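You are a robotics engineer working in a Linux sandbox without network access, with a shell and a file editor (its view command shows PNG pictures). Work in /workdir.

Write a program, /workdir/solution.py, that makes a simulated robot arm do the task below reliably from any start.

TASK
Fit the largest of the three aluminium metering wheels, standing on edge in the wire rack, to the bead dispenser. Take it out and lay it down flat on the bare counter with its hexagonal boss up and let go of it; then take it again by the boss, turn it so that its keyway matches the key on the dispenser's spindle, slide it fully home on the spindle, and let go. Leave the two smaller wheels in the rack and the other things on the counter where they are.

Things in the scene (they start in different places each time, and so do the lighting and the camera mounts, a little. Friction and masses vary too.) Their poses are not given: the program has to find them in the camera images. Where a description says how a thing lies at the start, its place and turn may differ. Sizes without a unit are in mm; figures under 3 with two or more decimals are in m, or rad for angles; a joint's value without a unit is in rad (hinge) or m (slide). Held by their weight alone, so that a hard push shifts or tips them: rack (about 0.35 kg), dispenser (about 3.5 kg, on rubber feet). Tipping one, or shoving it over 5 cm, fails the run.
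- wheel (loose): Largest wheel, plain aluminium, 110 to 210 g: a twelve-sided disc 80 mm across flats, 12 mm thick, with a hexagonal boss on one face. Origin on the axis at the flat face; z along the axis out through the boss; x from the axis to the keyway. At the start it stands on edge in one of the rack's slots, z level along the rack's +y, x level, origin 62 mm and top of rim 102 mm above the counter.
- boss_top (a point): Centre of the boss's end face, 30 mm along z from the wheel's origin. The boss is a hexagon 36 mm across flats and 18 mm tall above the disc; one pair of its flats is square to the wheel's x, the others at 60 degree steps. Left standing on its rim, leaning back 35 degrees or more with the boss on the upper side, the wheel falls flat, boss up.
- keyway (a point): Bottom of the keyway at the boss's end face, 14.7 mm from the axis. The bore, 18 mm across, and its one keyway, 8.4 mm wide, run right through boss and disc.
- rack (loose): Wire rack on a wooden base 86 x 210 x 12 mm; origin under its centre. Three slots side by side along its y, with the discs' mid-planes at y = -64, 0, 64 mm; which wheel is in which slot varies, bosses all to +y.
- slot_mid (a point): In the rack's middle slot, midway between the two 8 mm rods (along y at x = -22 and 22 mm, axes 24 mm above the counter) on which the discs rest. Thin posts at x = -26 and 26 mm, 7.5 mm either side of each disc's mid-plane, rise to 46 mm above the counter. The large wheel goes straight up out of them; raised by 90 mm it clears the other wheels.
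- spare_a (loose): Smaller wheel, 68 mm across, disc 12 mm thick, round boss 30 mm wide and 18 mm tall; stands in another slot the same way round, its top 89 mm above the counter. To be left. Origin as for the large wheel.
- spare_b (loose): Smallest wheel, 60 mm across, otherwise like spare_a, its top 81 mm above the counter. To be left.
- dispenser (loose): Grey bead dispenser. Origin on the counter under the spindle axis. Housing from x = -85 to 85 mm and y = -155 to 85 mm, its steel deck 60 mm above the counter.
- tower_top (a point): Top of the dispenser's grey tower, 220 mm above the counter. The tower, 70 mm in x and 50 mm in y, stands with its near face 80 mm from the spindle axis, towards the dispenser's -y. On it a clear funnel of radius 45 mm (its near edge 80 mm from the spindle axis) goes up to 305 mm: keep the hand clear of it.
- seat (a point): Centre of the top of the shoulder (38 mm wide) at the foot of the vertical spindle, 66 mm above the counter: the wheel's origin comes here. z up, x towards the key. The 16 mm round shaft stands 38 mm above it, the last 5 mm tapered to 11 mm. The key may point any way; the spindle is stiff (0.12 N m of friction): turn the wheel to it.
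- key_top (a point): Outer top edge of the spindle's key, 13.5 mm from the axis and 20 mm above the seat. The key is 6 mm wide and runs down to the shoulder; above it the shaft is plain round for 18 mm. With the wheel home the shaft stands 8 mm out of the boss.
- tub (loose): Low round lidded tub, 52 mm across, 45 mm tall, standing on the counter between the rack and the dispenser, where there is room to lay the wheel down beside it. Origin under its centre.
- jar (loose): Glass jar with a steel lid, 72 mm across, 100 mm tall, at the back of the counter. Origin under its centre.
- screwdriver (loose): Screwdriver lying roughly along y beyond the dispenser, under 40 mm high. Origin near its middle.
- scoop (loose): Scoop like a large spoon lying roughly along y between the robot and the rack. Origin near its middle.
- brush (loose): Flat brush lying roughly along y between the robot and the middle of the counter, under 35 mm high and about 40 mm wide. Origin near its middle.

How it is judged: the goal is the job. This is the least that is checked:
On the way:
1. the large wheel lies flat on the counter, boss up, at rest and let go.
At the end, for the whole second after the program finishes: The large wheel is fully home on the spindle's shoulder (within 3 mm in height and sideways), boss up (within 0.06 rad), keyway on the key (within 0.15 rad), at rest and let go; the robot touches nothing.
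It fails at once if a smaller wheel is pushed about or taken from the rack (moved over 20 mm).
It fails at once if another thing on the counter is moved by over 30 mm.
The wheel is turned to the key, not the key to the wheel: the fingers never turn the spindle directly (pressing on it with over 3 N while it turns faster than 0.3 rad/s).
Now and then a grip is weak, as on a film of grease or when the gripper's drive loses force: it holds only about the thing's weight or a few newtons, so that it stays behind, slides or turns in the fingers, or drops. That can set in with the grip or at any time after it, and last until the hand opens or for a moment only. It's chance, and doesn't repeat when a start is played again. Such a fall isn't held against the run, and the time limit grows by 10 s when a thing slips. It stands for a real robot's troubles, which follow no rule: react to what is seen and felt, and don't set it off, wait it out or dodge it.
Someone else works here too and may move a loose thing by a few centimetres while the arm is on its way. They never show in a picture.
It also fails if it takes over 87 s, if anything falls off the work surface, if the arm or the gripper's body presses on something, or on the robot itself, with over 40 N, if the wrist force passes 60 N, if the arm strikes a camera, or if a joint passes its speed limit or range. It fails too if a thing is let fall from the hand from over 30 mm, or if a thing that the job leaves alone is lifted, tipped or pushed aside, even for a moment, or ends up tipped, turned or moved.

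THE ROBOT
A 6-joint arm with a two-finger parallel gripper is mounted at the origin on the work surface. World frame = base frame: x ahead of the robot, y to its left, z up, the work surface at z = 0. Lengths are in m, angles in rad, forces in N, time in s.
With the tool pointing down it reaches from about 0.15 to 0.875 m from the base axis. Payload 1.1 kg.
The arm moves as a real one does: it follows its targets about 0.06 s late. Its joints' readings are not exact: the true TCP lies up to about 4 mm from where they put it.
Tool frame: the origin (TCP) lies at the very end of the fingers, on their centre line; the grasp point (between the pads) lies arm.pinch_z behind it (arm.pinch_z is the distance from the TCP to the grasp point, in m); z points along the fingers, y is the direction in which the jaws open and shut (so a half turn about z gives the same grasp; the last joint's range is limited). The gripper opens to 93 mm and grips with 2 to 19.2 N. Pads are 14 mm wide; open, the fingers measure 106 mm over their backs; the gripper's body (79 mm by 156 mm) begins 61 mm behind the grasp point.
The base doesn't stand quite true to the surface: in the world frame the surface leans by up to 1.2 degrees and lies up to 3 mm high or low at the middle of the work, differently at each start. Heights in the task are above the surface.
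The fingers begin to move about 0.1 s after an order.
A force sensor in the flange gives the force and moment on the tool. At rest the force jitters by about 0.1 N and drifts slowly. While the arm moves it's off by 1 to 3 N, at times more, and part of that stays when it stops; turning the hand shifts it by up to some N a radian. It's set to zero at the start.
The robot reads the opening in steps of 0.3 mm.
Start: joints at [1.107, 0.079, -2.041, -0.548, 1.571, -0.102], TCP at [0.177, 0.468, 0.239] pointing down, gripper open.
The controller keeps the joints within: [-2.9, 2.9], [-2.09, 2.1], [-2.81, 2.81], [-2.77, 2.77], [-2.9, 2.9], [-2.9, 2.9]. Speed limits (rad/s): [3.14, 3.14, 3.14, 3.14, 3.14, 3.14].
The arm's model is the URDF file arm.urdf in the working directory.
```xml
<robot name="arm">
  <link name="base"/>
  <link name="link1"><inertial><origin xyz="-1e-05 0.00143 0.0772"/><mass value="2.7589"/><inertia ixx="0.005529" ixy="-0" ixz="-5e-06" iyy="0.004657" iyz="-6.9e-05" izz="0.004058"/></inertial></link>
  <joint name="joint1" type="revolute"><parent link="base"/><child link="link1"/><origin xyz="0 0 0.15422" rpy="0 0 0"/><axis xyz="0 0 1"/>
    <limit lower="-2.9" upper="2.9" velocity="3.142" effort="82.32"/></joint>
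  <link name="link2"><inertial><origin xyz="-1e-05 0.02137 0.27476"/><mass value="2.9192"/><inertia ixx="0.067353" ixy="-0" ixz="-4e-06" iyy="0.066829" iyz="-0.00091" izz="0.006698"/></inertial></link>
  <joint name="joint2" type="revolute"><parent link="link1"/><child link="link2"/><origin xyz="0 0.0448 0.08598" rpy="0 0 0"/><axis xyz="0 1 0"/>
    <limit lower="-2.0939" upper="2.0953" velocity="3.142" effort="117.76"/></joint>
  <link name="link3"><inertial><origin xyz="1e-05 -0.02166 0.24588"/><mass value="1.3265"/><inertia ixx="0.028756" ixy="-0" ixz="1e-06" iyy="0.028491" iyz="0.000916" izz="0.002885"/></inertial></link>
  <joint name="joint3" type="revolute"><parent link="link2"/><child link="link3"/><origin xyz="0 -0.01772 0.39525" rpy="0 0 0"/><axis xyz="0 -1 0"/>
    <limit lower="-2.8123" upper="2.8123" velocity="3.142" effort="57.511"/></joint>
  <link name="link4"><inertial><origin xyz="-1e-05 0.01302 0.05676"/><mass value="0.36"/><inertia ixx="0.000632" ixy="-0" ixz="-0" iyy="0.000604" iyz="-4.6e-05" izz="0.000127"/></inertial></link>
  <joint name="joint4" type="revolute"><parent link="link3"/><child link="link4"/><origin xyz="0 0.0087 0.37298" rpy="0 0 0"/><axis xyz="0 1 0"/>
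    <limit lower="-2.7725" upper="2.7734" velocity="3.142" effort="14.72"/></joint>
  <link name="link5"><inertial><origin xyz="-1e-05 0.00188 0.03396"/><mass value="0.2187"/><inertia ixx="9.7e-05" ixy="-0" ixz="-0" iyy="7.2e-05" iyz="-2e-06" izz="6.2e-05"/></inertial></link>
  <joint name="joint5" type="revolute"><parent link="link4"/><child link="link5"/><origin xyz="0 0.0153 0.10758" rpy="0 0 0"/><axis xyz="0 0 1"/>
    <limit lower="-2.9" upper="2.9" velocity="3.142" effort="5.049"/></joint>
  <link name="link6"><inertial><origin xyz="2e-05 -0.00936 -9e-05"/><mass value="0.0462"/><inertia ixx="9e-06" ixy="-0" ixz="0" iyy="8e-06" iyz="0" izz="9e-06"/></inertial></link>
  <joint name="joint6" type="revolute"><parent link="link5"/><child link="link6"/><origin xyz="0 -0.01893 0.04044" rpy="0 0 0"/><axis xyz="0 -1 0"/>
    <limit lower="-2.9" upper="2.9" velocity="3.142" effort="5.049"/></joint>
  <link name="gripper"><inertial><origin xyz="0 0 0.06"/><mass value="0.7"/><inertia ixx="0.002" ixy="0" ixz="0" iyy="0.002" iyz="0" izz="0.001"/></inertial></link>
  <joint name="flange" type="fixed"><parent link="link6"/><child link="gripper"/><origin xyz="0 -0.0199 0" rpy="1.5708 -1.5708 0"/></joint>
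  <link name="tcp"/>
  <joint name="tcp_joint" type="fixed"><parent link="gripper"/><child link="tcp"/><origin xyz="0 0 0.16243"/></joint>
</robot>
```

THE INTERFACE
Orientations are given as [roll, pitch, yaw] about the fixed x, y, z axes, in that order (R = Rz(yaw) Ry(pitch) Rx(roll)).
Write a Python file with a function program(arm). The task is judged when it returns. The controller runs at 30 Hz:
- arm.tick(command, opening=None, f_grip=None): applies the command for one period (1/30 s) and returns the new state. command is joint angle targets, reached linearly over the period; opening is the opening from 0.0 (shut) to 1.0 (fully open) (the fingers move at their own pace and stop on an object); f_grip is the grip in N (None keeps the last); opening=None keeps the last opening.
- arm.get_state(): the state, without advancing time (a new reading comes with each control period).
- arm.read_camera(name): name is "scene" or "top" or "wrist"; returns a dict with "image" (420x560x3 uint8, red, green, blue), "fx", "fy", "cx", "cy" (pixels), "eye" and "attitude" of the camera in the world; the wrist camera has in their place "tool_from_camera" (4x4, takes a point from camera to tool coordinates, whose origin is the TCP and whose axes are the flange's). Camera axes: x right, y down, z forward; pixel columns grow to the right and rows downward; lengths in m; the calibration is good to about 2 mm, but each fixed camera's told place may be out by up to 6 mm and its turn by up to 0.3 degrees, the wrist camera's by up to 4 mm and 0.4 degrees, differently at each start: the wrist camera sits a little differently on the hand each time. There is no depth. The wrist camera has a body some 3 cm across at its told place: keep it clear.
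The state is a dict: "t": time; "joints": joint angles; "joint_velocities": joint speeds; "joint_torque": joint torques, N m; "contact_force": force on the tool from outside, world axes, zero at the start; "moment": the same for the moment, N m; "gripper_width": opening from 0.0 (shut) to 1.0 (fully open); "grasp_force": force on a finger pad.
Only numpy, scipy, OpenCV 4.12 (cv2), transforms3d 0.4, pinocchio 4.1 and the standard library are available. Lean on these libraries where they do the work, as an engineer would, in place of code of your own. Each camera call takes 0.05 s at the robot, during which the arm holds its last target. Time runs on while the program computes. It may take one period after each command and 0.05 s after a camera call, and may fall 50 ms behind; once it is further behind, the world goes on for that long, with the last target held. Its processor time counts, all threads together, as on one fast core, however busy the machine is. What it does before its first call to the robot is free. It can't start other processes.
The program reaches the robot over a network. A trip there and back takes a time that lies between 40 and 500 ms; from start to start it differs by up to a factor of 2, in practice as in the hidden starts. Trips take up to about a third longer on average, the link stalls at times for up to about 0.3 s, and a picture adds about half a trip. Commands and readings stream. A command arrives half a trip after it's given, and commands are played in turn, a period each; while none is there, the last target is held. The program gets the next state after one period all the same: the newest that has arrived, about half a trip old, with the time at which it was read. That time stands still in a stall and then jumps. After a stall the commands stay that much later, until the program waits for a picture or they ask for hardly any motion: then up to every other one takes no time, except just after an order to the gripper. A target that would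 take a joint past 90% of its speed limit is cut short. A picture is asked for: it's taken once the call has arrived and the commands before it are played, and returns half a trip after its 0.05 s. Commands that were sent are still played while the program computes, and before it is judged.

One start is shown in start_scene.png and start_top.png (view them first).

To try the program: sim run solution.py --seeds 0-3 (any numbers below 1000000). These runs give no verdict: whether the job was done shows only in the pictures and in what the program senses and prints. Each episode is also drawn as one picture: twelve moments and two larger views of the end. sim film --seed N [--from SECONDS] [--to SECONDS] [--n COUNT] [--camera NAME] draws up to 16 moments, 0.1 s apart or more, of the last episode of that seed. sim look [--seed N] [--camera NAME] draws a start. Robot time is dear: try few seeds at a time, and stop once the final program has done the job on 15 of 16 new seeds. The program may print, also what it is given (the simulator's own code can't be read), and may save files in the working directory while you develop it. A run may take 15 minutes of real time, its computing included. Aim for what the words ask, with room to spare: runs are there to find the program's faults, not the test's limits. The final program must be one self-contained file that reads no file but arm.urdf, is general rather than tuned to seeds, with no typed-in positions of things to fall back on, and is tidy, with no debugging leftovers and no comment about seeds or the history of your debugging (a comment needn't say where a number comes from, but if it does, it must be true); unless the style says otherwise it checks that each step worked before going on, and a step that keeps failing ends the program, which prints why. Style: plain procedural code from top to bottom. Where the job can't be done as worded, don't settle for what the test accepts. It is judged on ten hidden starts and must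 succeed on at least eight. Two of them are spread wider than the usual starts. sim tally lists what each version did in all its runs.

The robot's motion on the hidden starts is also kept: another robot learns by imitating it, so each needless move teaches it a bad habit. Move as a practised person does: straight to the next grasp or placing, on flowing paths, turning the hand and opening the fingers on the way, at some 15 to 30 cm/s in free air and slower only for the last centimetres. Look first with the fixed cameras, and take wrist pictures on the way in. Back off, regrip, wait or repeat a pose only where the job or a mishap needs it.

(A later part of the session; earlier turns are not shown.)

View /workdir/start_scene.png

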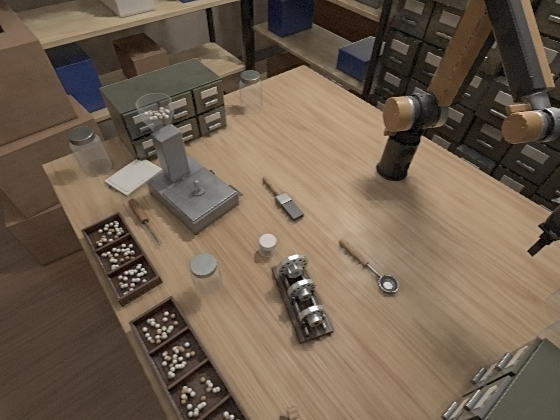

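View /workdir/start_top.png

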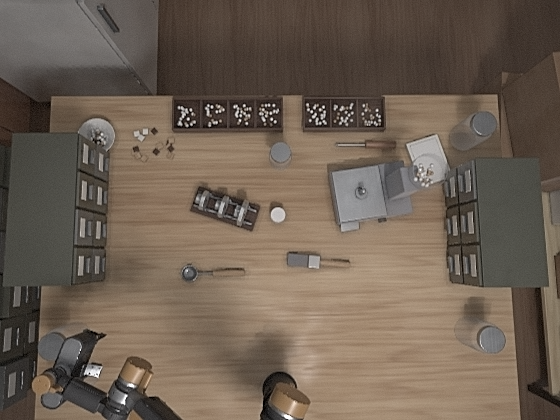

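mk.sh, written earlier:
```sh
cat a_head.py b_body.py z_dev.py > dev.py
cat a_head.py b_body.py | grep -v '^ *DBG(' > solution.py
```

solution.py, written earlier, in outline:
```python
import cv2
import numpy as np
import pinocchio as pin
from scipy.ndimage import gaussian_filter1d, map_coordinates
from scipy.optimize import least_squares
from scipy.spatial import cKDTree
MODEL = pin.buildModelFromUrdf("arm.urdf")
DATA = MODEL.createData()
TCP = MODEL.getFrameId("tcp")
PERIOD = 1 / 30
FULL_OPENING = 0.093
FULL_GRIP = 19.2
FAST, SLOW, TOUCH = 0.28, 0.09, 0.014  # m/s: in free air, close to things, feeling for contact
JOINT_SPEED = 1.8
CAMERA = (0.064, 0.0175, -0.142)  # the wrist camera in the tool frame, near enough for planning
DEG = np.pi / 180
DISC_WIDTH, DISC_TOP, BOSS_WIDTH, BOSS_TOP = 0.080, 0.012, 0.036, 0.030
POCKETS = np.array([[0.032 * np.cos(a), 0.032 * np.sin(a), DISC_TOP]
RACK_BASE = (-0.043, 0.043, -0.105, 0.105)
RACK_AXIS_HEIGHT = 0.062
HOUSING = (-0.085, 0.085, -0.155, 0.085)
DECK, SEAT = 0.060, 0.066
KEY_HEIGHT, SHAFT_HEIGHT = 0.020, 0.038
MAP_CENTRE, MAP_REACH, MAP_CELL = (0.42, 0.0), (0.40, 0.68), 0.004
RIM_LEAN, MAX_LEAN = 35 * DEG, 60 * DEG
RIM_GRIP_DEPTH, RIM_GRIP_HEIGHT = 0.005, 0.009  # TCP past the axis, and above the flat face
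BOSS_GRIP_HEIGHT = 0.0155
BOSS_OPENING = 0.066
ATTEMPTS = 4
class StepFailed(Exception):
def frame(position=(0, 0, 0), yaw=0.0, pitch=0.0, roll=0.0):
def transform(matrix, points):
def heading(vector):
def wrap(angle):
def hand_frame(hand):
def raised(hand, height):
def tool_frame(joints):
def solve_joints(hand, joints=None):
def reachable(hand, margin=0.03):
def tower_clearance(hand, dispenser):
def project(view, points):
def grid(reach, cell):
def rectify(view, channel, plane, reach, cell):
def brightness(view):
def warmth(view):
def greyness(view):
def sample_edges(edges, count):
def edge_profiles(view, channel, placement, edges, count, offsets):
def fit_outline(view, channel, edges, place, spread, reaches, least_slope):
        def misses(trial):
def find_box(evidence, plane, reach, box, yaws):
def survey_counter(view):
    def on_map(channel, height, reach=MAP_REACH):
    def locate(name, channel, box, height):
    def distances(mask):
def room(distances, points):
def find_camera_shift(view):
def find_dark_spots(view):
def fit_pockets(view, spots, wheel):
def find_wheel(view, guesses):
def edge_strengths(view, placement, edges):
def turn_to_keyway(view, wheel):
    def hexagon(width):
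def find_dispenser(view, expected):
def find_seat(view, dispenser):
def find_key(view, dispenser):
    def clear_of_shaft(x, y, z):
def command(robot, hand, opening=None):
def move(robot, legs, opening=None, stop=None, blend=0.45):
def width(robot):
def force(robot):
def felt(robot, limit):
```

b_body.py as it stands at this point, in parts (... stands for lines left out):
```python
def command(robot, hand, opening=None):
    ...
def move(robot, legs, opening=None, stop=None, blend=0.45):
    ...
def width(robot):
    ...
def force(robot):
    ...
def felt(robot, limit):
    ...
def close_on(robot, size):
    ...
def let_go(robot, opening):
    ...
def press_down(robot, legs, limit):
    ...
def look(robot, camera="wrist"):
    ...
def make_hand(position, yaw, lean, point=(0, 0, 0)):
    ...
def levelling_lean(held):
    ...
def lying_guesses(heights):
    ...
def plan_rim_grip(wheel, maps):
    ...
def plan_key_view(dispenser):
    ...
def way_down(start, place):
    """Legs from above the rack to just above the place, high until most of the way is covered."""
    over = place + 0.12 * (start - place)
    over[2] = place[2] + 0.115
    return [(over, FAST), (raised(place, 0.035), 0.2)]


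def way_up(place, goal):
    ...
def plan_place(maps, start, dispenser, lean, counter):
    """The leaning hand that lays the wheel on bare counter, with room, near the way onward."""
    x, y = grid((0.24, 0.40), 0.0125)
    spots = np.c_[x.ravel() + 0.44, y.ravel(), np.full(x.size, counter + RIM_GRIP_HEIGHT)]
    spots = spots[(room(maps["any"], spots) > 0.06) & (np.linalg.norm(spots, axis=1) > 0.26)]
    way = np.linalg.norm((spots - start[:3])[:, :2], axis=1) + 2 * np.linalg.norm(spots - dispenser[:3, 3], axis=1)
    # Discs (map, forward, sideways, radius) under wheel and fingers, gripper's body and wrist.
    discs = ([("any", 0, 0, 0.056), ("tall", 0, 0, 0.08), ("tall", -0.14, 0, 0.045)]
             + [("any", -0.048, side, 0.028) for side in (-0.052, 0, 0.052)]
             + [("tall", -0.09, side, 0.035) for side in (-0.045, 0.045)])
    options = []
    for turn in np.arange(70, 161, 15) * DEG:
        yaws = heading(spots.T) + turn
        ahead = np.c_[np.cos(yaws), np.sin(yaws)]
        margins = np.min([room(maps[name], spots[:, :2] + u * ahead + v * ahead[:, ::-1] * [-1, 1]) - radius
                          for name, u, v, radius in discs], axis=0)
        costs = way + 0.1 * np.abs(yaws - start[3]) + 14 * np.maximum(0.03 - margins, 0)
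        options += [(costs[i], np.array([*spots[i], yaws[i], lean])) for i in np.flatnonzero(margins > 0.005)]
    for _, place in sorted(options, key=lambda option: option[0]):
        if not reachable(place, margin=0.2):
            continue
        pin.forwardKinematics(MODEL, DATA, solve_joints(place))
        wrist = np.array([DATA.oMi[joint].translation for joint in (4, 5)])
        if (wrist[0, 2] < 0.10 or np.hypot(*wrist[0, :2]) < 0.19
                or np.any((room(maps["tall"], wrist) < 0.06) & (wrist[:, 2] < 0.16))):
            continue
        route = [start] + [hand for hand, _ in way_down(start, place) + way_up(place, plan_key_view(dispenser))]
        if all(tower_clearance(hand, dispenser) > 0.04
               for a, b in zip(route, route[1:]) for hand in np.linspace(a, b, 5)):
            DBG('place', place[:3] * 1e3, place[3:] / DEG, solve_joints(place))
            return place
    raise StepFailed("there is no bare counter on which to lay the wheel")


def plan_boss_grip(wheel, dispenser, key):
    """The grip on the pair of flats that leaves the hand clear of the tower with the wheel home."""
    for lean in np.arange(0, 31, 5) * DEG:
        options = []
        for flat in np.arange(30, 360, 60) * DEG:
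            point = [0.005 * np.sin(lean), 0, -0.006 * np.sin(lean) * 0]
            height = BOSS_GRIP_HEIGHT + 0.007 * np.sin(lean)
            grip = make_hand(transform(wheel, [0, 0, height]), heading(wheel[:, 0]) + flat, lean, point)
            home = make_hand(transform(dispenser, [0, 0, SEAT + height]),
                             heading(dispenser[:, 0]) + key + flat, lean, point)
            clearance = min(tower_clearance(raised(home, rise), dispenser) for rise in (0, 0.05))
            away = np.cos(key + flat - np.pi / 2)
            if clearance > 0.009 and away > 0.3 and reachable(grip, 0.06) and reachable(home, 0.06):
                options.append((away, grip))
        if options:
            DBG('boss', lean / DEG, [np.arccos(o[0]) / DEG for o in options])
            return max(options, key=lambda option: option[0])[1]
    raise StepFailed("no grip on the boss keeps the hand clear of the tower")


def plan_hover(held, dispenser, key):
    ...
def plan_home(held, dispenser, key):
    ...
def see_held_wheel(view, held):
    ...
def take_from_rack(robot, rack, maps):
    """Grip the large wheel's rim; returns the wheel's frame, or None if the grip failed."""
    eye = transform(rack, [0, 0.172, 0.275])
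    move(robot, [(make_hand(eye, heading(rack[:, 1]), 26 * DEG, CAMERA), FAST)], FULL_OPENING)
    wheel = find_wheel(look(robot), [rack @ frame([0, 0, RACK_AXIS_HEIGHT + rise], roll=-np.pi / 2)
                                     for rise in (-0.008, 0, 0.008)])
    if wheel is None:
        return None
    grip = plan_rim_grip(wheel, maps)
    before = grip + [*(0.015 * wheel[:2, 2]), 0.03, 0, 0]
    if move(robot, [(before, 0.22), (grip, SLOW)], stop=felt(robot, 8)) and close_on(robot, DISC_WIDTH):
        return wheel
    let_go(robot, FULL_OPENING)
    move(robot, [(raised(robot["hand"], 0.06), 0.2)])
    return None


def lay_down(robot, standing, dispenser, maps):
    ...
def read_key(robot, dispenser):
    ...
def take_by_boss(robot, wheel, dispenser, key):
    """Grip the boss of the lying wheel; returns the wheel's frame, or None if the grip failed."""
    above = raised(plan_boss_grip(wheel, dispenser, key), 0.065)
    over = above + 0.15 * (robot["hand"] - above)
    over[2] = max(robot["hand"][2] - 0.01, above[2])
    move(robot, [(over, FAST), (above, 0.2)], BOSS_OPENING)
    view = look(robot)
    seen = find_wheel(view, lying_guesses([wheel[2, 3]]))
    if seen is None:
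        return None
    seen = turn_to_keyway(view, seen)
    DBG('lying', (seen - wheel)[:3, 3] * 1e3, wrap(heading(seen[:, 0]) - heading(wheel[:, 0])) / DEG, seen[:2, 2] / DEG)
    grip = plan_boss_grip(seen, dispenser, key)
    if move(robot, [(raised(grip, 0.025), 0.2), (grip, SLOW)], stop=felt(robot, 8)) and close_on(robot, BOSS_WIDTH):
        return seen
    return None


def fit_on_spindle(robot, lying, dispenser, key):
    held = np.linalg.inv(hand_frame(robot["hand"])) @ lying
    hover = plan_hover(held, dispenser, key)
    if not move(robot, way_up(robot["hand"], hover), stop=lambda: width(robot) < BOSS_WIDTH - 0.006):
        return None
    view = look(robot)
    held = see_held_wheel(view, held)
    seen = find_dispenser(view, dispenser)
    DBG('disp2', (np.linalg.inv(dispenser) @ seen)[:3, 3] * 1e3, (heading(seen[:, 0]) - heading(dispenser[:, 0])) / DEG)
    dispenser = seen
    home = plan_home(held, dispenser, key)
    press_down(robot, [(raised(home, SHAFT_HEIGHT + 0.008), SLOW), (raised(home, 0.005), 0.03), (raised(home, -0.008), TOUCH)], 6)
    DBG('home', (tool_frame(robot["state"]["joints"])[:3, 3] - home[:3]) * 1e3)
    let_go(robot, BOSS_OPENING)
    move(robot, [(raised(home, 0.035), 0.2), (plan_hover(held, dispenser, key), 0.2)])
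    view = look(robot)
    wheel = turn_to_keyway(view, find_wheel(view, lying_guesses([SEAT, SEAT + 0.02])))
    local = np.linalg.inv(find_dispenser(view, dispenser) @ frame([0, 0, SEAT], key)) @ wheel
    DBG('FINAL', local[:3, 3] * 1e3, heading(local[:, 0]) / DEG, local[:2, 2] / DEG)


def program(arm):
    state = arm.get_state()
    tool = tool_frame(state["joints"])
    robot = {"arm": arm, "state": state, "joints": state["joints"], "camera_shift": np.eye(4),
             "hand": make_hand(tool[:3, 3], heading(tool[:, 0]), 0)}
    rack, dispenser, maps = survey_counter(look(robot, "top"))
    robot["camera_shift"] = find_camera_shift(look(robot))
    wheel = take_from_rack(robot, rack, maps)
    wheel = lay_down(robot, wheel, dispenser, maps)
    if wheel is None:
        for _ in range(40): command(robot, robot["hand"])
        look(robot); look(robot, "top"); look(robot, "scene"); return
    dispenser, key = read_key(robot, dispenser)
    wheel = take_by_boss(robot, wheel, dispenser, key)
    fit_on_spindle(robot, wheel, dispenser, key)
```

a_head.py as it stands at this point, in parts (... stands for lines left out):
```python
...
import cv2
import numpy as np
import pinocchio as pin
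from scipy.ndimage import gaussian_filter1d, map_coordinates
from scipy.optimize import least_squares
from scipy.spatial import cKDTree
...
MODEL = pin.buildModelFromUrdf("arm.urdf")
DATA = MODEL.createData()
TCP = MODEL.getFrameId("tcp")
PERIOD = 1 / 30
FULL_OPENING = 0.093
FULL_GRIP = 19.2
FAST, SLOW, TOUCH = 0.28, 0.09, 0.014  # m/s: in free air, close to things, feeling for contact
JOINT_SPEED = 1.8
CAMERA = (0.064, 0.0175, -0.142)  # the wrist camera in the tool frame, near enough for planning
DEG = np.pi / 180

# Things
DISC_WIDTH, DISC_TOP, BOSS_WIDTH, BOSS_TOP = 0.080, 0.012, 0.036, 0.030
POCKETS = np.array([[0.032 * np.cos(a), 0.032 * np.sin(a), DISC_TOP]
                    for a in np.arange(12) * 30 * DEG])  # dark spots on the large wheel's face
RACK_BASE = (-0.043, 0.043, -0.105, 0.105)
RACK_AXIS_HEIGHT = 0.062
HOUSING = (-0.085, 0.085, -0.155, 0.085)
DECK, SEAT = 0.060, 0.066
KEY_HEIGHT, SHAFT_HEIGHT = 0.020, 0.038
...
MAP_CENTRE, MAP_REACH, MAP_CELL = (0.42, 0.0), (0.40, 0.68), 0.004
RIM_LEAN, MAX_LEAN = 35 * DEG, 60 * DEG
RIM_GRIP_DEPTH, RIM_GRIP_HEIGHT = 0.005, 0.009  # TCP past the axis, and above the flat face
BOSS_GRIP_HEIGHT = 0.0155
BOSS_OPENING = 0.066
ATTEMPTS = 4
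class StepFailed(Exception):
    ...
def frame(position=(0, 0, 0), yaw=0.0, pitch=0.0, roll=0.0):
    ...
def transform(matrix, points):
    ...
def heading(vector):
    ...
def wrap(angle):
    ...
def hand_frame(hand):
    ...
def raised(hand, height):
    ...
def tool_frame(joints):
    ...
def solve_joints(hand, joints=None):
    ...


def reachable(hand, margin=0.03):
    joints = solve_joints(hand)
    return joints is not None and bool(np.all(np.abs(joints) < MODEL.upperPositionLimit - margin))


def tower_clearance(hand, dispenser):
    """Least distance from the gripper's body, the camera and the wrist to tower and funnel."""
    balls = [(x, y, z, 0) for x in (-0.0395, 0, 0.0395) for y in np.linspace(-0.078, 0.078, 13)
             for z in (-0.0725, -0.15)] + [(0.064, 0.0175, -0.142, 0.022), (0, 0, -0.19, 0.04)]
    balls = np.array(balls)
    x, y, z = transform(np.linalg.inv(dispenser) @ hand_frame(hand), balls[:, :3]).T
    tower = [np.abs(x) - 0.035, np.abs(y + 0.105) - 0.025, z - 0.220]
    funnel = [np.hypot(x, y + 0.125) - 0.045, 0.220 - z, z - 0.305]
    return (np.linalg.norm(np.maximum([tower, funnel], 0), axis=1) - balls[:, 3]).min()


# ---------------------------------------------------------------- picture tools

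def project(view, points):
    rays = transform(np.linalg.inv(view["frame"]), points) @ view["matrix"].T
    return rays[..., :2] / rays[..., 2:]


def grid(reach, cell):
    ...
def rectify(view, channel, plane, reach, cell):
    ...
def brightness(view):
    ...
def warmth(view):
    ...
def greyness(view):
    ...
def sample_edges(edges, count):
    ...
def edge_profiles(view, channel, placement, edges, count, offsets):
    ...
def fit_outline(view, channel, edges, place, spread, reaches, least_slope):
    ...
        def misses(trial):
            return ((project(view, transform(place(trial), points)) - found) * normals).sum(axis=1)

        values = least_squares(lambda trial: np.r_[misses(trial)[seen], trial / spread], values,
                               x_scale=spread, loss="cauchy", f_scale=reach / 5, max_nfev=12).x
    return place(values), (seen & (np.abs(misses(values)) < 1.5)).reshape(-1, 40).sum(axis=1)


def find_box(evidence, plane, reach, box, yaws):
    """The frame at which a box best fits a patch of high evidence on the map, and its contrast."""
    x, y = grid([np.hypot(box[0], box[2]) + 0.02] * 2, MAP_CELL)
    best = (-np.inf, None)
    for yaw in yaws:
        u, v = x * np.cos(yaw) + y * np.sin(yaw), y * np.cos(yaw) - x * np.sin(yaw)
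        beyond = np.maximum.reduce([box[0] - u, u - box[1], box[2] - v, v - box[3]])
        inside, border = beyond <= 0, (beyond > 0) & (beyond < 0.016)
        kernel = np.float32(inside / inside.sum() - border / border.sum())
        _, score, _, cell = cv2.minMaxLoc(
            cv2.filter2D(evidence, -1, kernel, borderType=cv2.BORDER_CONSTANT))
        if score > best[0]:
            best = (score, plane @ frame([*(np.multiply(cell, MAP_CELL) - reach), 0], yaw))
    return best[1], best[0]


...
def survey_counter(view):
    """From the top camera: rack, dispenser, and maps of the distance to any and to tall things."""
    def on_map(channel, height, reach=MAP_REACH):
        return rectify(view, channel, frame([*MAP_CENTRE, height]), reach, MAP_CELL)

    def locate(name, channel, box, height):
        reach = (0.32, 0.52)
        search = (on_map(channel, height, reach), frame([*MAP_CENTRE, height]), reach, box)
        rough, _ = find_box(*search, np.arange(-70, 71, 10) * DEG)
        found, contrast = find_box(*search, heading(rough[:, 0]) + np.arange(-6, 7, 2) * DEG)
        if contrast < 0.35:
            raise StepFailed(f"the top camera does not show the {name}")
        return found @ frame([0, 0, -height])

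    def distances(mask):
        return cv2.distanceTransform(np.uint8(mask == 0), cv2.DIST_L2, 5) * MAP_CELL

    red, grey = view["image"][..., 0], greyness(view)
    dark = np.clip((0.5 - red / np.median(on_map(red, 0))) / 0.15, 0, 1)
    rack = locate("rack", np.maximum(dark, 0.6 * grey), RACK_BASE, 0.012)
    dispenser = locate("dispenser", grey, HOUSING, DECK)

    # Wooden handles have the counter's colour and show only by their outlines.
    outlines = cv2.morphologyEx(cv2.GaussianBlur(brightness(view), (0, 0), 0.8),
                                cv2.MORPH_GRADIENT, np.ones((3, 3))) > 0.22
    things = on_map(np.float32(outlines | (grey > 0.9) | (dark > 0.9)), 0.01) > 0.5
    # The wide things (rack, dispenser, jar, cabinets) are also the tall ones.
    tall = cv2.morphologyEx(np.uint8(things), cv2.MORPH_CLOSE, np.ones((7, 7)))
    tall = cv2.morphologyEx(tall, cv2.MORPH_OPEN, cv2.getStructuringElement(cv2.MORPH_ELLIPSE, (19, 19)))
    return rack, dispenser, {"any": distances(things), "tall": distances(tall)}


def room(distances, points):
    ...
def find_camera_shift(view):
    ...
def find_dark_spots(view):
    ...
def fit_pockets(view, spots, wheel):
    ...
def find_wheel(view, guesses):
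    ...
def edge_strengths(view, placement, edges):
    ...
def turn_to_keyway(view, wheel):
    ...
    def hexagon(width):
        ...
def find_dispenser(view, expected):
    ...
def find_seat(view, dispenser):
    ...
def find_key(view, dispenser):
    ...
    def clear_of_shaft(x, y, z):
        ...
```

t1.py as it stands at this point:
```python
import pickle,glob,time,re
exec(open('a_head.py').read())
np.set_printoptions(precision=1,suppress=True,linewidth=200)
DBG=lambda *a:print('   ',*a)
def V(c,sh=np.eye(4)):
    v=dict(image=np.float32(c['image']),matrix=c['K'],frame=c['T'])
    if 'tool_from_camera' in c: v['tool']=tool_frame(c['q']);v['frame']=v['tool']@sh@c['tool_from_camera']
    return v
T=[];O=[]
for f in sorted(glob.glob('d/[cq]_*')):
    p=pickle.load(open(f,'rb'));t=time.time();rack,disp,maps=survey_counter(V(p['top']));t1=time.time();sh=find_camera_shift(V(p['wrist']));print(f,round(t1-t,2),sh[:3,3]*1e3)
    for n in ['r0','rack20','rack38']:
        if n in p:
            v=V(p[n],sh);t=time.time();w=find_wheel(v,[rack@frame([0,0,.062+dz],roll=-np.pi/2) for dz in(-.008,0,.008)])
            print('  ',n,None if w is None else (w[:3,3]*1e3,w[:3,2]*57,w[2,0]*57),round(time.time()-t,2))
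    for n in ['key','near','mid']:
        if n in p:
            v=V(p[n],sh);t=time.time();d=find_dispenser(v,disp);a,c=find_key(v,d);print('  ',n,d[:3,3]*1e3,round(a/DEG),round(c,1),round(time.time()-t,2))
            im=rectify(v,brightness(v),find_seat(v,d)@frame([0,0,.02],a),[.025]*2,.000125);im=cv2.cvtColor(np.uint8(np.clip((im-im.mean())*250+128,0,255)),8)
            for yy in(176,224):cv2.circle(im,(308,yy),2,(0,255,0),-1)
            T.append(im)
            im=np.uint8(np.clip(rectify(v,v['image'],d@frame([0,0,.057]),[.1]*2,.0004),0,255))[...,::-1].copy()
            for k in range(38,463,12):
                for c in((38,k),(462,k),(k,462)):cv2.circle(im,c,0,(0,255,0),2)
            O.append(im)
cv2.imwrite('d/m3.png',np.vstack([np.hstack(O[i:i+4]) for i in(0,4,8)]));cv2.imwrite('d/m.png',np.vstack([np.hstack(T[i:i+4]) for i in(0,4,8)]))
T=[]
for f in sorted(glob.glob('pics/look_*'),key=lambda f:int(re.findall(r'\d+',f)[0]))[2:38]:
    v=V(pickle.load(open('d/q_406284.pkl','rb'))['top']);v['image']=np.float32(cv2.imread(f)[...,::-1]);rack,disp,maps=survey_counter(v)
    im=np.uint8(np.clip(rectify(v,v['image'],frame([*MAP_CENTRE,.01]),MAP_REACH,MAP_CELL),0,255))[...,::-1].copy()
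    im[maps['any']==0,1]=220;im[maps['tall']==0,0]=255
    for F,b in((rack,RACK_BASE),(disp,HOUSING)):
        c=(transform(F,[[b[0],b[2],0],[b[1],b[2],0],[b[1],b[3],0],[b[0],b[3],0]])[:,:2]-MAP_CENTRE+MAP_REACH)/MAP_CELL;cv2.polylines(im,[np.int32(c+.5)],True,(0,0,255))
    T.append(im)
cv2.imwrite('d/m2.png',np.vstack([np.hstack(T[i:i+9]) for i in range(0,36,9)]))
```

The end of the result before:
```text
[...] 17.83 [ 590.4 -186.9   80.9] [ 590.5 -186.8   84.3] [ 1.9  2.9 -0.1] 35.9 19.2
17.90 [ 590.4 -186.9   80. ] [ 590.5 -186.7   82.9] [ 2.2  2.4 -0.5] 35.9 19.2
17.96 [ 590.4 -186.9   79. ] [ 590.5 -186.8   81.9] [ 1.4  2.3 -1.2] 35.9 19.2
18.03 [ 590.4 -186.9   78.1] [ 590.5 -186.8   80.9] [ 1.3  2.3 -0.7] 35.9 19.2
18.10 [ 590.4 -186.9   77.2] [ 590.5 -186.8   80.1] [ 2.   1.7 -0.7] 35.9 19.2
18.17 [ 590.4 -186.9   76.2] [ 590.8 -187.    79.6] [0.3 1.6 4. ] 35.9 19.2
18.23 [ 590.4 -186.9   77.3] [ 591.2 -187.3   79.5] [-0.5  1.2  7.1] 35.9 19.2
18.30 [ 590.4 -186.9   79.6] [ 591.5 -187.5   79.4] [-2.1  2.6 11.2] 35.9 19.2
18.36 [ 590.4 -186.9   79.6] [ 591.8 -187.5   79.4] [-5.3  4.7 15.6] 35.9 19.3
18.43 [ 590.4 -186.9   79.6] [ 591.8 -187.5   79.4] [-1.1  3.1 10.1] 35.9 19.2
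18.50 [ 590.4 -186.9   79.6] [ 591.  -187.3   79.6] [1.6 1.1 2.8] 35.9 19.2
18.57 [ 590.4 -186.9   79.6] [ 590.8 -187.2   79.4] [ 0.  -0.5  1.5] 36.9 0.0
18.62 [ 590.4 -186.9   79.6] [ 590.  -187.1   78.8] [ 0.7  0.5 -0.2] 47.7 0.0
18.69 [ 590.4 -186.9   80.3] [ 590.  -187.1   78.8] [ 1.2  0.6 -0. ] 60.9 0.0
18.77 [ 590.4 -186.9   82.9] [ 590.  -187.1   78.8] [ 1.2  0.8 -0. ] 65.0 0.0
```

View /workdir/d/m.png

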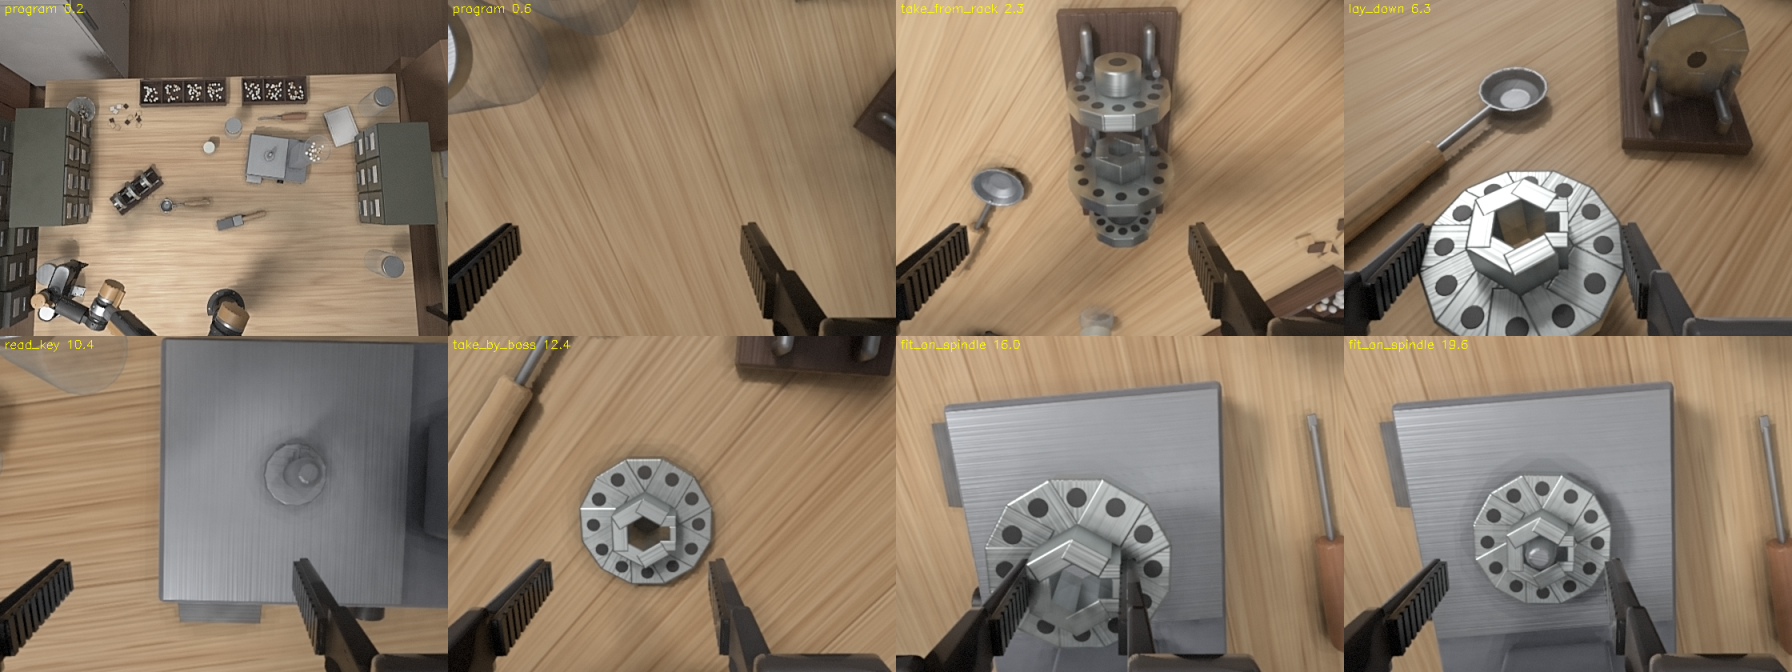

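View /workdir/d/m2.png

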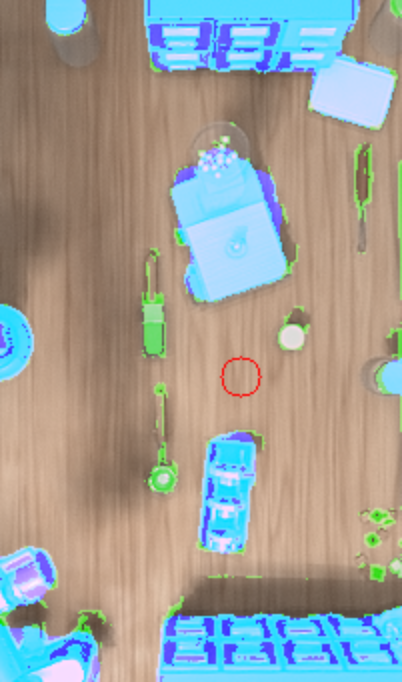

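```bash
cd /workdir; python3 - <<'E'
s=open('b_body.py').read()
a=s.index('    discs = ([');b=s.index('    options = []\n    for turn')
s=s[:a]+'''    discs = ([("any", 0, 0, 0.056), ("tall", 0, 0, 0.08), ("tall", -0.15, 0, 0.04)]
             + [("any", u, v, 0.025) for u in (-0.08, -0.11) for v in (-0.057, -0.02, 0.02, 0.057)]
             + [("tall", u, v, 0.025) for u in (-0.045, -0.125) for v in (-0.057, 0.057)])
'''+s[b:]
s=s.replace("felt(robot, 8)","felt(robot, 12)").replace("0.005), 0.03)","0.005), 0.022)")
s=s.replace("np.arange(70, 161, 15)","np.r_[70:161:10, -160:-69:15]")
open('b_body.py','w').write(s)
s=open('a_head.py').read()
s=s.replace("np.ones((3, 3))) > 0.22","np.ones((3, 3))) > 0.18")
open('a_head.py','w').write(s)
E
sh mk.sh; cat > t2.py <<'E'
from solution import *
import pickle,glob,re,time
T=[]
for f in sorted(glob.glob('pics/look_*'),key=lambda f:int(re.findall(r'\d+',f)[0]))[2:38]:
    v=pickle.load(open('d/r_406284.pkl','rb'))['views'][0];v['image']=np.float32(cv2.imread(f)[...,::-1]);rack,disp,maps=survey_counter(v)
    im=np.uint8(np.clip(rectify(v,v['image'],frame([*MAP_CENTRE,.01]),MAP_REACH,MAP_CELL),0,255))[...,::-1].copy()
    im[maps['any']==0,1]=220;im[maps['tall']==0,0]=255
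    t=time.time()
    try:
        p=plan_place(maps,make_hand(transform(rack,[0,0,.157]),heading(rack[:,1]),RIM_LEAN),disp,-55*DEG,0)
        px=lambda q:np.int32((transform(frame(p[:3],p[3]),q)[...,:2]-MAP_CENTRE+MAP_REACH)/MAP_CELL+.5)
        cv2.polylines(im,[px([[-.055,.078,0],[-.135,.078,0],[-.135,-.078,0],[-.055,-.078,0]])],True,(0,0,255));cv2.circle(im,tuple(px([0,0,0])),10,(0,0,255))
    except StepFailed: print(f,'none')
    cv2.putText(im,'%s %.2f'%(f[10:-4],time.time()-t),(2,60),0,.45,(0,255,255))
    T.append(im)
cv2.imwrite('d/m2.png',np.vstack([np.hstack(T[i:i+9]) for i in range(0,36,9)]))
E
python3 t2.py
```

View /workdir/d/m2.png

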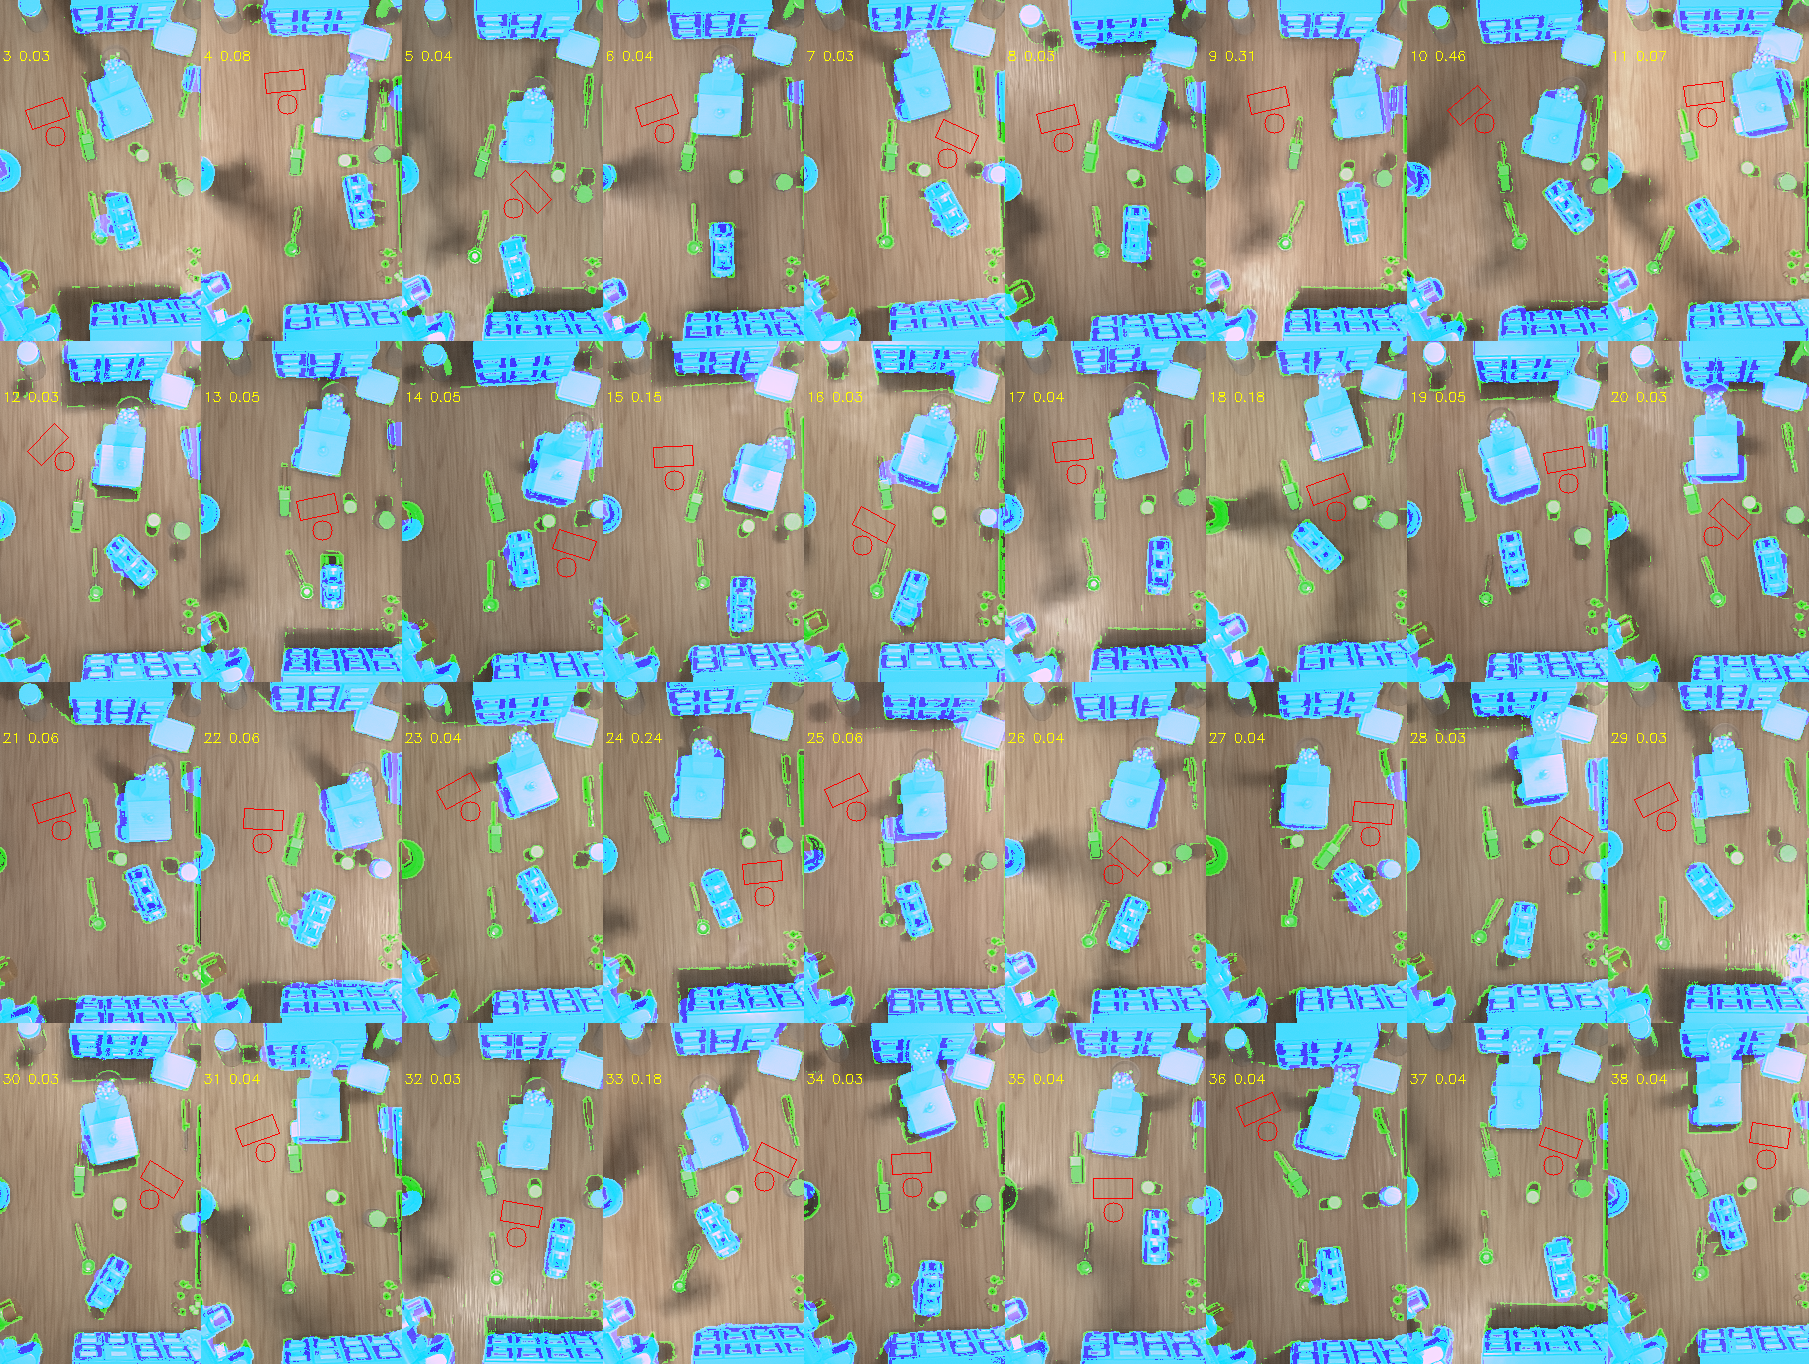

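```bash
cd /workdir; python3 - <<'E'
s=open('a_head.py').read()
s=s.replace("(19, 19)","(15, 15)")
s=s.replace('''    return rack, dispenser, {"any"''','''    # The dispenser gets a wide berth, in case it is moved before it is next seen.
    x, y = grid(MAP_REACH, MAP_CELL)
    cells = np.dstack([x + MAP_CENTRE[0], y + MAP_CENTRE[1], 0 * x])
    for placement, box, berth in ((rack, RACK_BASE, 0.0), (dispenser, HOUSING, 0.03)):
        covered = beyond_box(transform(np.linalg.inv(placement), cells), box) < berth
        things, tall = things | covered, tall | covered
    return rack, dispenser, {"any"''')
s=s.replace('''        u, v = x * np.cos(yaw) + y * np.sin(yaw), y * np.cos(yaw) - x * np.sin(yaw)
        beyond = np.maximum.reduce([box[0] - u, u - box[1], box[2] - v, v - box[3]])
''','''        beyond = beyond_box(transform(frame(yaw=-yaw), np.dstack([x, y, 0 * x])), box)
''')
s=s.replace('''def find_box(''','''def beyond_box(points, box):
    """How far points lie outside a box (least x, most x, least y, most y); negative inside."""
    x, y = points[..., 0], points[..., 1]
    return np.maximum.reduce([box[0] - x, x - box[1], box[2] - y, y - box[3]])


def find_box(''')
a=s.index("def tower_clearance");b=s.index("# ---------------------------------------------------------------- picture tools")
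s=s[:a]+'''def tower_distances(points, dispenser):
    """Distance from each point to the nearer of the dispenser's tower and funnel."""
    x, y, z = transform(np.linalg.inv(dispenser), points).T
    tower = [np.abs(x) - 0.035, np.abs(y + 0.105) - 0.025, z - 0.220]
    funnel = [np.hypot(x, y + 0.125) - 0.045, 0.220 - z, z - 0.305]
    return np.linalg.norm(np.maximum([tower, funnel], 0), axis=1).min(axis=0)


def tower_clearance(hand, dispenser):
    return (tower_distances(transform(hand_frame(hand), HAND_BALLS[:, :3]), dispenser) - HAND_BALLS[:, 3]).min()


def forearm_points(hand):
    """Points along the arm's middle line from the elbow to the last joint."""
    pin.forwardKinematics(MODEL, DATA, solve_joints(hand))
    joints = np.array([DATA.oMi[number].translation for number in (3, 4, 6)])
    return np.linspace(joints[:-1], joints[1:], 9).reshape(-1, 3)


'''+s[b:]
s=s.replace("DEG = np.pi / 180\n","""HAND_BALLS = np.array(  # (x, y, z, radius) around the gripper's body, the camera and the wrist
    [(x, y, z, 0) for x in (-0.0395, 0, 0.0395) for y in np.linspace(-0.078, 0.078, 13)
     for z in (-0.0725, -0.15)] + [(*CAMERA, 0.022), (0, 0, -0.19, 0.04)])
DEG = np.pi / 180
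""")
open('a_head.py','w').write(s)
s=open('b_body.py').read()
a=s.index("        pin.forwardKinematics(MODEL, DATA, solve_joints(place))");b=s.index("        route = ")
s=s[:a]+'''        arm = forearm_points(place)
        low = arm[arm[:, 2] < 0.16]
        if (np.any(low[:, 2] < 0.10) or np.any(np.hypot(low[:, 0], low[:, 1]) < 0.19)
                or np.any(room(maps["tall"], low) < 0.035) or tower_distances(arm, dispenser).min() < 0.12):
            continue
'''+s[b:]
s=s.replace("grid((0.24, 0.40), 0.0125)","grid((0.21, 0.39), 0.015)").replace("x.ravel() + 0.44","x.ravel() + 0.41").replace("place[2] + 0.115","place[2] + 0.12").replace("dispenser) > 0.04\n","dispenser) > 0.035\n")
s=s.replace("    fit_on_spindle(robot, wheel, dispenser, key)\n","    fit_on_spindle(robot, wheel, dispenser, key)\n    if width(robot)<.033:\n        for _ in range(40): command(robot, robot['hand'])\n        look(robot); look(robot, 'top'); look(robot, 'scene')\n")
open('b_body.py','w').write(s)
E
sh mk.sh; python3 t2.py; sim run dev.py --seeds 2-7 | grep -v drawn
```

```text
seed 2: ran (22.1 s, 0.37 s of it while the program computed)
  peaks (forces smoothed over 0.04 s; joint_speed as a share of its limit): {'wrist_N': 29.56, 'joint_speed': 0.58}; upsets: ['dispenser was moved 19 mm at 10.4 s']
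  printed:
    2.2 rim 1 35 [526.9 252.2  63.6]
    4.1 place [ 275. -135.    9.] [ 83.9 -53.8] [-1.   0.5 -2.4 -0.5  2.1 -2.7]
    7.0 keyway [6.1 2.7 3.3 2.1 3.8 2.2 3.4 2.2 3.4 2.3 3.7 2.8]
    7.0 held [-10.1   0.    1.2] [-10.   -0.1  -0.8] -53.8 -54.8 roll 0.29 x 90.4 90.7
    8.7 laid [ 275.8 -134.7   -3.9]
    11.1 housing [22 39  0] [ 8.3 -0.5 -0. ]
    11.1 key 4 peak 10 [133.7   5.8] seat [-1.   1.3] eye [ -4.2  43.  215.9]
    11.1 boss 0 [3.5]
    12.9 keyway [2.6 3.6 2.1 3.9 2.6 4.5 2.8 4.3 2.8 4.5 3.1 6.6]
    12.9 lying [ 0.3 -0.8  0.6] 0.131 [-0.4 -1. ]
    12.9 boss 0 [3.5]
    16.2 keyway [5.2 2.3 3.4 2.  3.6 1.7 3.6 2.  3.4 1.9 3.6 2.4]
    16.2 held [ 0.3  0.1 15.5] [ 0.5  0.  15.5] 1 0.567 roll -0.206 x 90 90.1
    16.2 housing [28 40 40] [ 3.8  0.6 -4.5]
    16.2 disp2 [-0.2  1.  -4.5] 0.0475
    19.2 home [ 0.5 -0.3  1.6]
    20.4 keyway [2.3 2.9 1.8 3.1 2.1 3.5 2.7 3.9 2.5 3.3 2.4 5.6]
    20.4 housing [21 40 37] [ 3.5 -0.3 -0.2]
    20.4 FINAL [0.8 0.1 1.3] 0.0902 [-0.4 -1. ]
    d/r_391542.pkl
seed 3: ran (23.63 s, 0.33 s of it while the program computed)
  peaks (forces smoothed over 0.04 s; joint_speed as a share of its limit): {'wrist_N': 31.67, 'joint_speed': 0.58}; upsets: ['dispenser was moved 25 mm at 6.6 s']
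  printed:
    2.4 rim 1 35 [495.7 274.7  58.5]
    4.3 place [ 230. -135.    9.] [ 69.6 -54.3] [-1.2  0.4 -2.5 -0.6  2.2 -2.6]
    7.3 keyway [5.8 2.5 3.4 2.  3.5 2.  3.2 2.1 3.1 2.2 4.  2.6]
    7.3 held [-10.2   0.    1.2] [-10.6  -0.   -0.6] -54.3 -55.2 roll 0.437 x 90.9 90.9
    9.7 laid [ 230.5 -134.5   -8.8]
    12.1 housing [22 40 40] [-1.8 -2.  -6.6]
    12.1 key 163 peak 7.9 [30.2 10.1] seat [-1.  -0.3] eye [ 27.5  14.9 220.1]
    12.1 boss 15 [43.]
    14.0 keyway [2.7 3.4 2.6 3.6 2.3 3.2 2.3 3.2 2.5 3.6 2.6 6. ]
    14.0 lying [-0.2  0.3 -0.5] 0.102 [-1.2 -1. ]
    14.0 boss 15 [43.]
    17.8 keyway [4.7 1.8 2.8 1.6 2.1 1.8 3.5 1.9 3.2 1.8 2.4 2. ]
    17.8 held [ 5.8 -0.5 16.7] [ 2.9 -0.  20.1] 15 7.21 roll 0.201 x -31 -30.2
    17.8 housing [30 39 30] [ 5.5 -2.7  1.6]
    17.8 disp2 [ 2.1 -0.6  1.6] 0.402
    20.8 home [-0.4 -0.1  1. ]
    21.9 keyway [3.  2.  3.  2.6 5.4 2.2 3.7 3.  3.2 1.9 3.2 2.1]
    21.9 housing [30 38 32] [ 6.  -2.6 -1.1]
    21.9 FINAL [-0.3 -0.1  1.1] 0.691 [0.5 0.8]
    d/r_383259.pkl
seed 4: ran (23.02 s, 0.38 s of it while the program computed)
  peaks (forces smoothed over 0.04 s; joint_speed as a share of its limit): {'wrist_N': 13.08, 'joint_speed': 0.58}
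  printed:
    2.8 rim 1 35 [652.3 126.5  61.9]
    4.7 place [ 365. -255.    9.] [ 75.1 -55.5] [-1.   0.7 -2.  -0.3  2.2 -2.6]
    7.7 keyway [4.8 1.8 2.5 1.3 3.4 1.7 3.2 1.7 3.4 1.8 3.7 2.2]
    7.7 held [-10.3   0.    1. ] [-10.1   0.    0. ] -55.5 -56 roll 0.0394 x 89.4 89.6
    9.0 laid [ 365.4 -255.3    3.7]
    11.1 housing [20 40  0] [ 5.8  3.3 -0. ]
    11.1 key 88 peak 2 [9.5 7.2] seat [0.5 1. ] eye [ -2.3  33.2 218.4]
    11.9 housing [10 40 40] [3.7 4.8 1.1]
    11.9 key 152 peak 2 [78.8  4.5] seat [ 1.3 -0.5] eye [ 28.1  27.3 215.6]
    11.9 boss 0 [27.5 32.5]
    13.6 keyway [2.4 3.6 2.3 3.2 2.1 3.2 1.8 2.8 1.6 3.  2.1 5.1]
    13.6 lying [-0.2  1.2  1. ] -0.627 [0.8 0. ]
    13.6 boss 0 [27.5 32.5]
    17.3 keyway [3.7 1.8 3.2 1.4 3.1 1.5 3.  1.6 2.6 1.3 3.1 1.4]
    17.3 held [ 0.1  0.2 15.5] [ 0.3  0.1 15.3] 0.236 0.753 roll -0.209 x -90 -89.9
    17.3 housing [13 40 40] [ 0.2 -0.6  0.9]
    17.3 disp2 [ 0.1 -0.7  0.9] 0.258
    20.4 home [ 0.8 -0.3  0.1]
    21.4 keyway [2.5 3.6 2.1 3.9 2.8 5.3 2.5 3.8 2.  3.4 1.7 3.2]
    21.4 housing [24 40 40] [ 3.6  0.7 -0.3]
    21.4 FINAL [-0.6  0.1  0.2] -1.43 [-0.7 -0.6]
    d/r_401129.pkl
seed 5: ran (22.69 s, 0.3 s of it while the program computed)
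  peaks (forces smoothed over 0.04 s; joint_speed as a share of its limit): {'wrist_N': 25.35, 'joint_speed': 0.59}
  printed:
    2.1 rim 1 35 [449.  298.2  65.1]
    4.1 place [560. 105.   9.] [-119.4  -53.6] [ 0.3  0.9 -1.4  0.   1.   2.6]
    7.0 keyway [5.5 2.5 3.5 1.8 2.9 1.8 3.8 2.3 3.5 2.1 3.3 2.5]
    7.0 held [-10.1  -0.    1.2] [-9.9  0.2 -0.6] -53.6 -54.7 roll -0.088 x 89.9 90
    8.6 laid [560.2 104.9   0.8]
    11.3 housing [23 39  0] [ 7.6  4.3 -0. ]
    11.3 key 102 peak 2.2 [ 9.3 26.5] seat [-1.  1.] eye [ -0.7  35.1 216.2]
    11.3 boss 0 [18.5]
    13.0 keyway [2.8 4.3 3.  5.  3.5 8.  3.3 4.2 2.4 3.5 2.3 3.8]
    13.0 lying [ 0.5 -0.3 -0.4] -0.0827 [-0.4 -0.6]
    13.0 boss 0 [18.5]
    16.9 keyway [6.  2.2 3.5 1.5 3.5 2.6 4.4 2.1 3.8 2.2 4.3 2.6]
    16.9 held [-0.1 -0.2 15.5] [-0.2 -0.1 15.3] -0.333 -0.677 roll 0.407 x 150 150
    16.9 housing [22 40 40] [-2.   0.4 -5. ]
    16.9 disp2 [-2.   0.4 -5. ] -0.146
    20.0 home [ 1.4 -0.5  1.8]
    21.0 keyway [2.5 4.1 2.4 4.  2.7 3.9 3.  4.6 2.8 6.2 2.5 4.2]
    21.0 housing [19 40 40] [-0.1 -0.  -0.1]
    21.0 FINAL [0.2 0.5 1.5] 0.467 [1.1 0.2]
    d/r_395140.pkl
seed 6: ran (23.87 s, 0.33 s of it while the program computed)
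  peaks (forces smoothed over 0.04 s; joint_speed as a share of its limit): {'wrist_N': 33.75, 'joint_speed': 0.58}
  printed:
    2.2 rim 1 35 [494.  226.4  64.6]
    4.2 place [ 260. -180.    9.] [ 75.3 -54.7] [-1.1  0.5 -2.3 -0.4  2.1 -2.7]
    7.2 keyway [5.  2.  2.7 1.6 3.3 1.8 3.2 1.9 3.8 2.  3.6 2.5]
    7.2 held [-10.2   0.    1.1] [-9.9 -0.1  0. ] -54.7 -55.6 roll 0.0953 x 89.3 89.5
    8.4 laid [ 260.2 -180.1    5.1]
    10.6 housing [24 40 40] [ 7.1  3.7 -0.9]
    10.6 key 50 peak 3.1 [10.9 24.5] seat [ 0.5 -0.8] eye [  5.5  31.7 212.7]
    10.6 boss 0 [10.5]
    12.9 keyway [2.6 3.7 2.2 3.4 1.9 2.9 1.7 3.1 2.2 3.7 2.3 5.6]
    12.9 lying [ 0.9 -0.3 -0.4] -0.49 [ 0.8 -0.1]
    12.9 boss 0 [10.5]
    17.5 keyway [3.8 1.9 3.1 1.5 2.8 1.2 2.4 1.7 2.4 1.6 3.  2. ]
    17.5 held [ 0.2  0.1 15.5] [-0.4 -0.3 20. ] 0.766 -1.76 roll 0.659 x -150 -150
    17.5 housing [22 40 40] [ 4.4 -0.6  1.4]
    17.5 disp2 [ 0.3 -0.9  1.4] 0.427
    20.8 home [ 1.  -0.6  0.9]
    22.0 keyway [2.2 3.3 1.9 3.4 2.4 3.1 2.4 5.3 2.3 2.9 1.9 3.2]
    22.0 housing [20 40 40] [ 3.2  0.8 -0.5]
    22.0 FINAL [0.1 0.4 0.5] -0.0385 [-0.8  1. ]
    d/r_440312.pkl
seed 7: ran (22.45 s, 0.33 s of it while the program computed)
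  peaks (forces smoothed over 0.04 s; joint_speed as a share of its limit): {'wrist_N': 31.07, 'joint_speed': 0.58}
  printed:
    2.7 rim 1 35 [612.2 214.6  66.8]
    4.4 place [ 275. -195.    9.] [ 64.7 -54.2] [-1.2  0.5 -2.4 -0.6  2.2 -2.6]
    7.6 keyway [5.2 2.4 3.2 2.  3.4 1.9 2.9 2.  3.1 2.1 3.6 2.6]
    7.6 held [-10.2  -0.    1.2] [-10.1   0.    0.9] -54.2 -54.4 roll 0.0208 x 90.1 90.1
    9.4 laid [ 276.1 -194.9   -4.5]
    11.4 housing [22 40 40] [ 7.4  1.8 -5.8]
    11.4 key 39 peak 4 [48.5 16.5] seat [-0.3 -0.3] eye [  6.9  30.7 219.6]
    11.4 boss 0 [21.]
    13.5 keyway [2.8 3.5 2.5 3.9 2.6 4.  2.6 3.3 2.5 3.7 2.4 6.6]
    13.5 lying [-0.6 -0.8  0.5] 0.254 [-0.7 -0.8]
    13.5 boss 0 [21.]
    16.7 keyway [4.9 1.9 3.2 2.  3.5 1.8 2.6 1.6 3.2 1.9 3.6 2. ]
    16.7 held [ 0.2 -0.2 15.5] [ 0.3 -0.3 15.3] 0.781 0.228 roll 0.879 x 30 30.1
    16.7 housing [11 40 40] [ 0.4 -0.9  1.3]
    16.7 disp2 [ 0.6 -0.8  1.3] 0.356
    19.8 home [ 0.6 -0.5  1. ]
    20.8 keyway [5.5 2.4 3.1 2.2 3.2 2.5 3.9 2.  2.9 1.7 2.9 2.5]
    20.8 housing [18 40 40] [ 3.6 -1.  -0.4]
    20.8 FINAL [ 0.3 -0.8  1.1] 0.284 [-0.8 -0.2]
    d/r_369463.pkl
6 run
```

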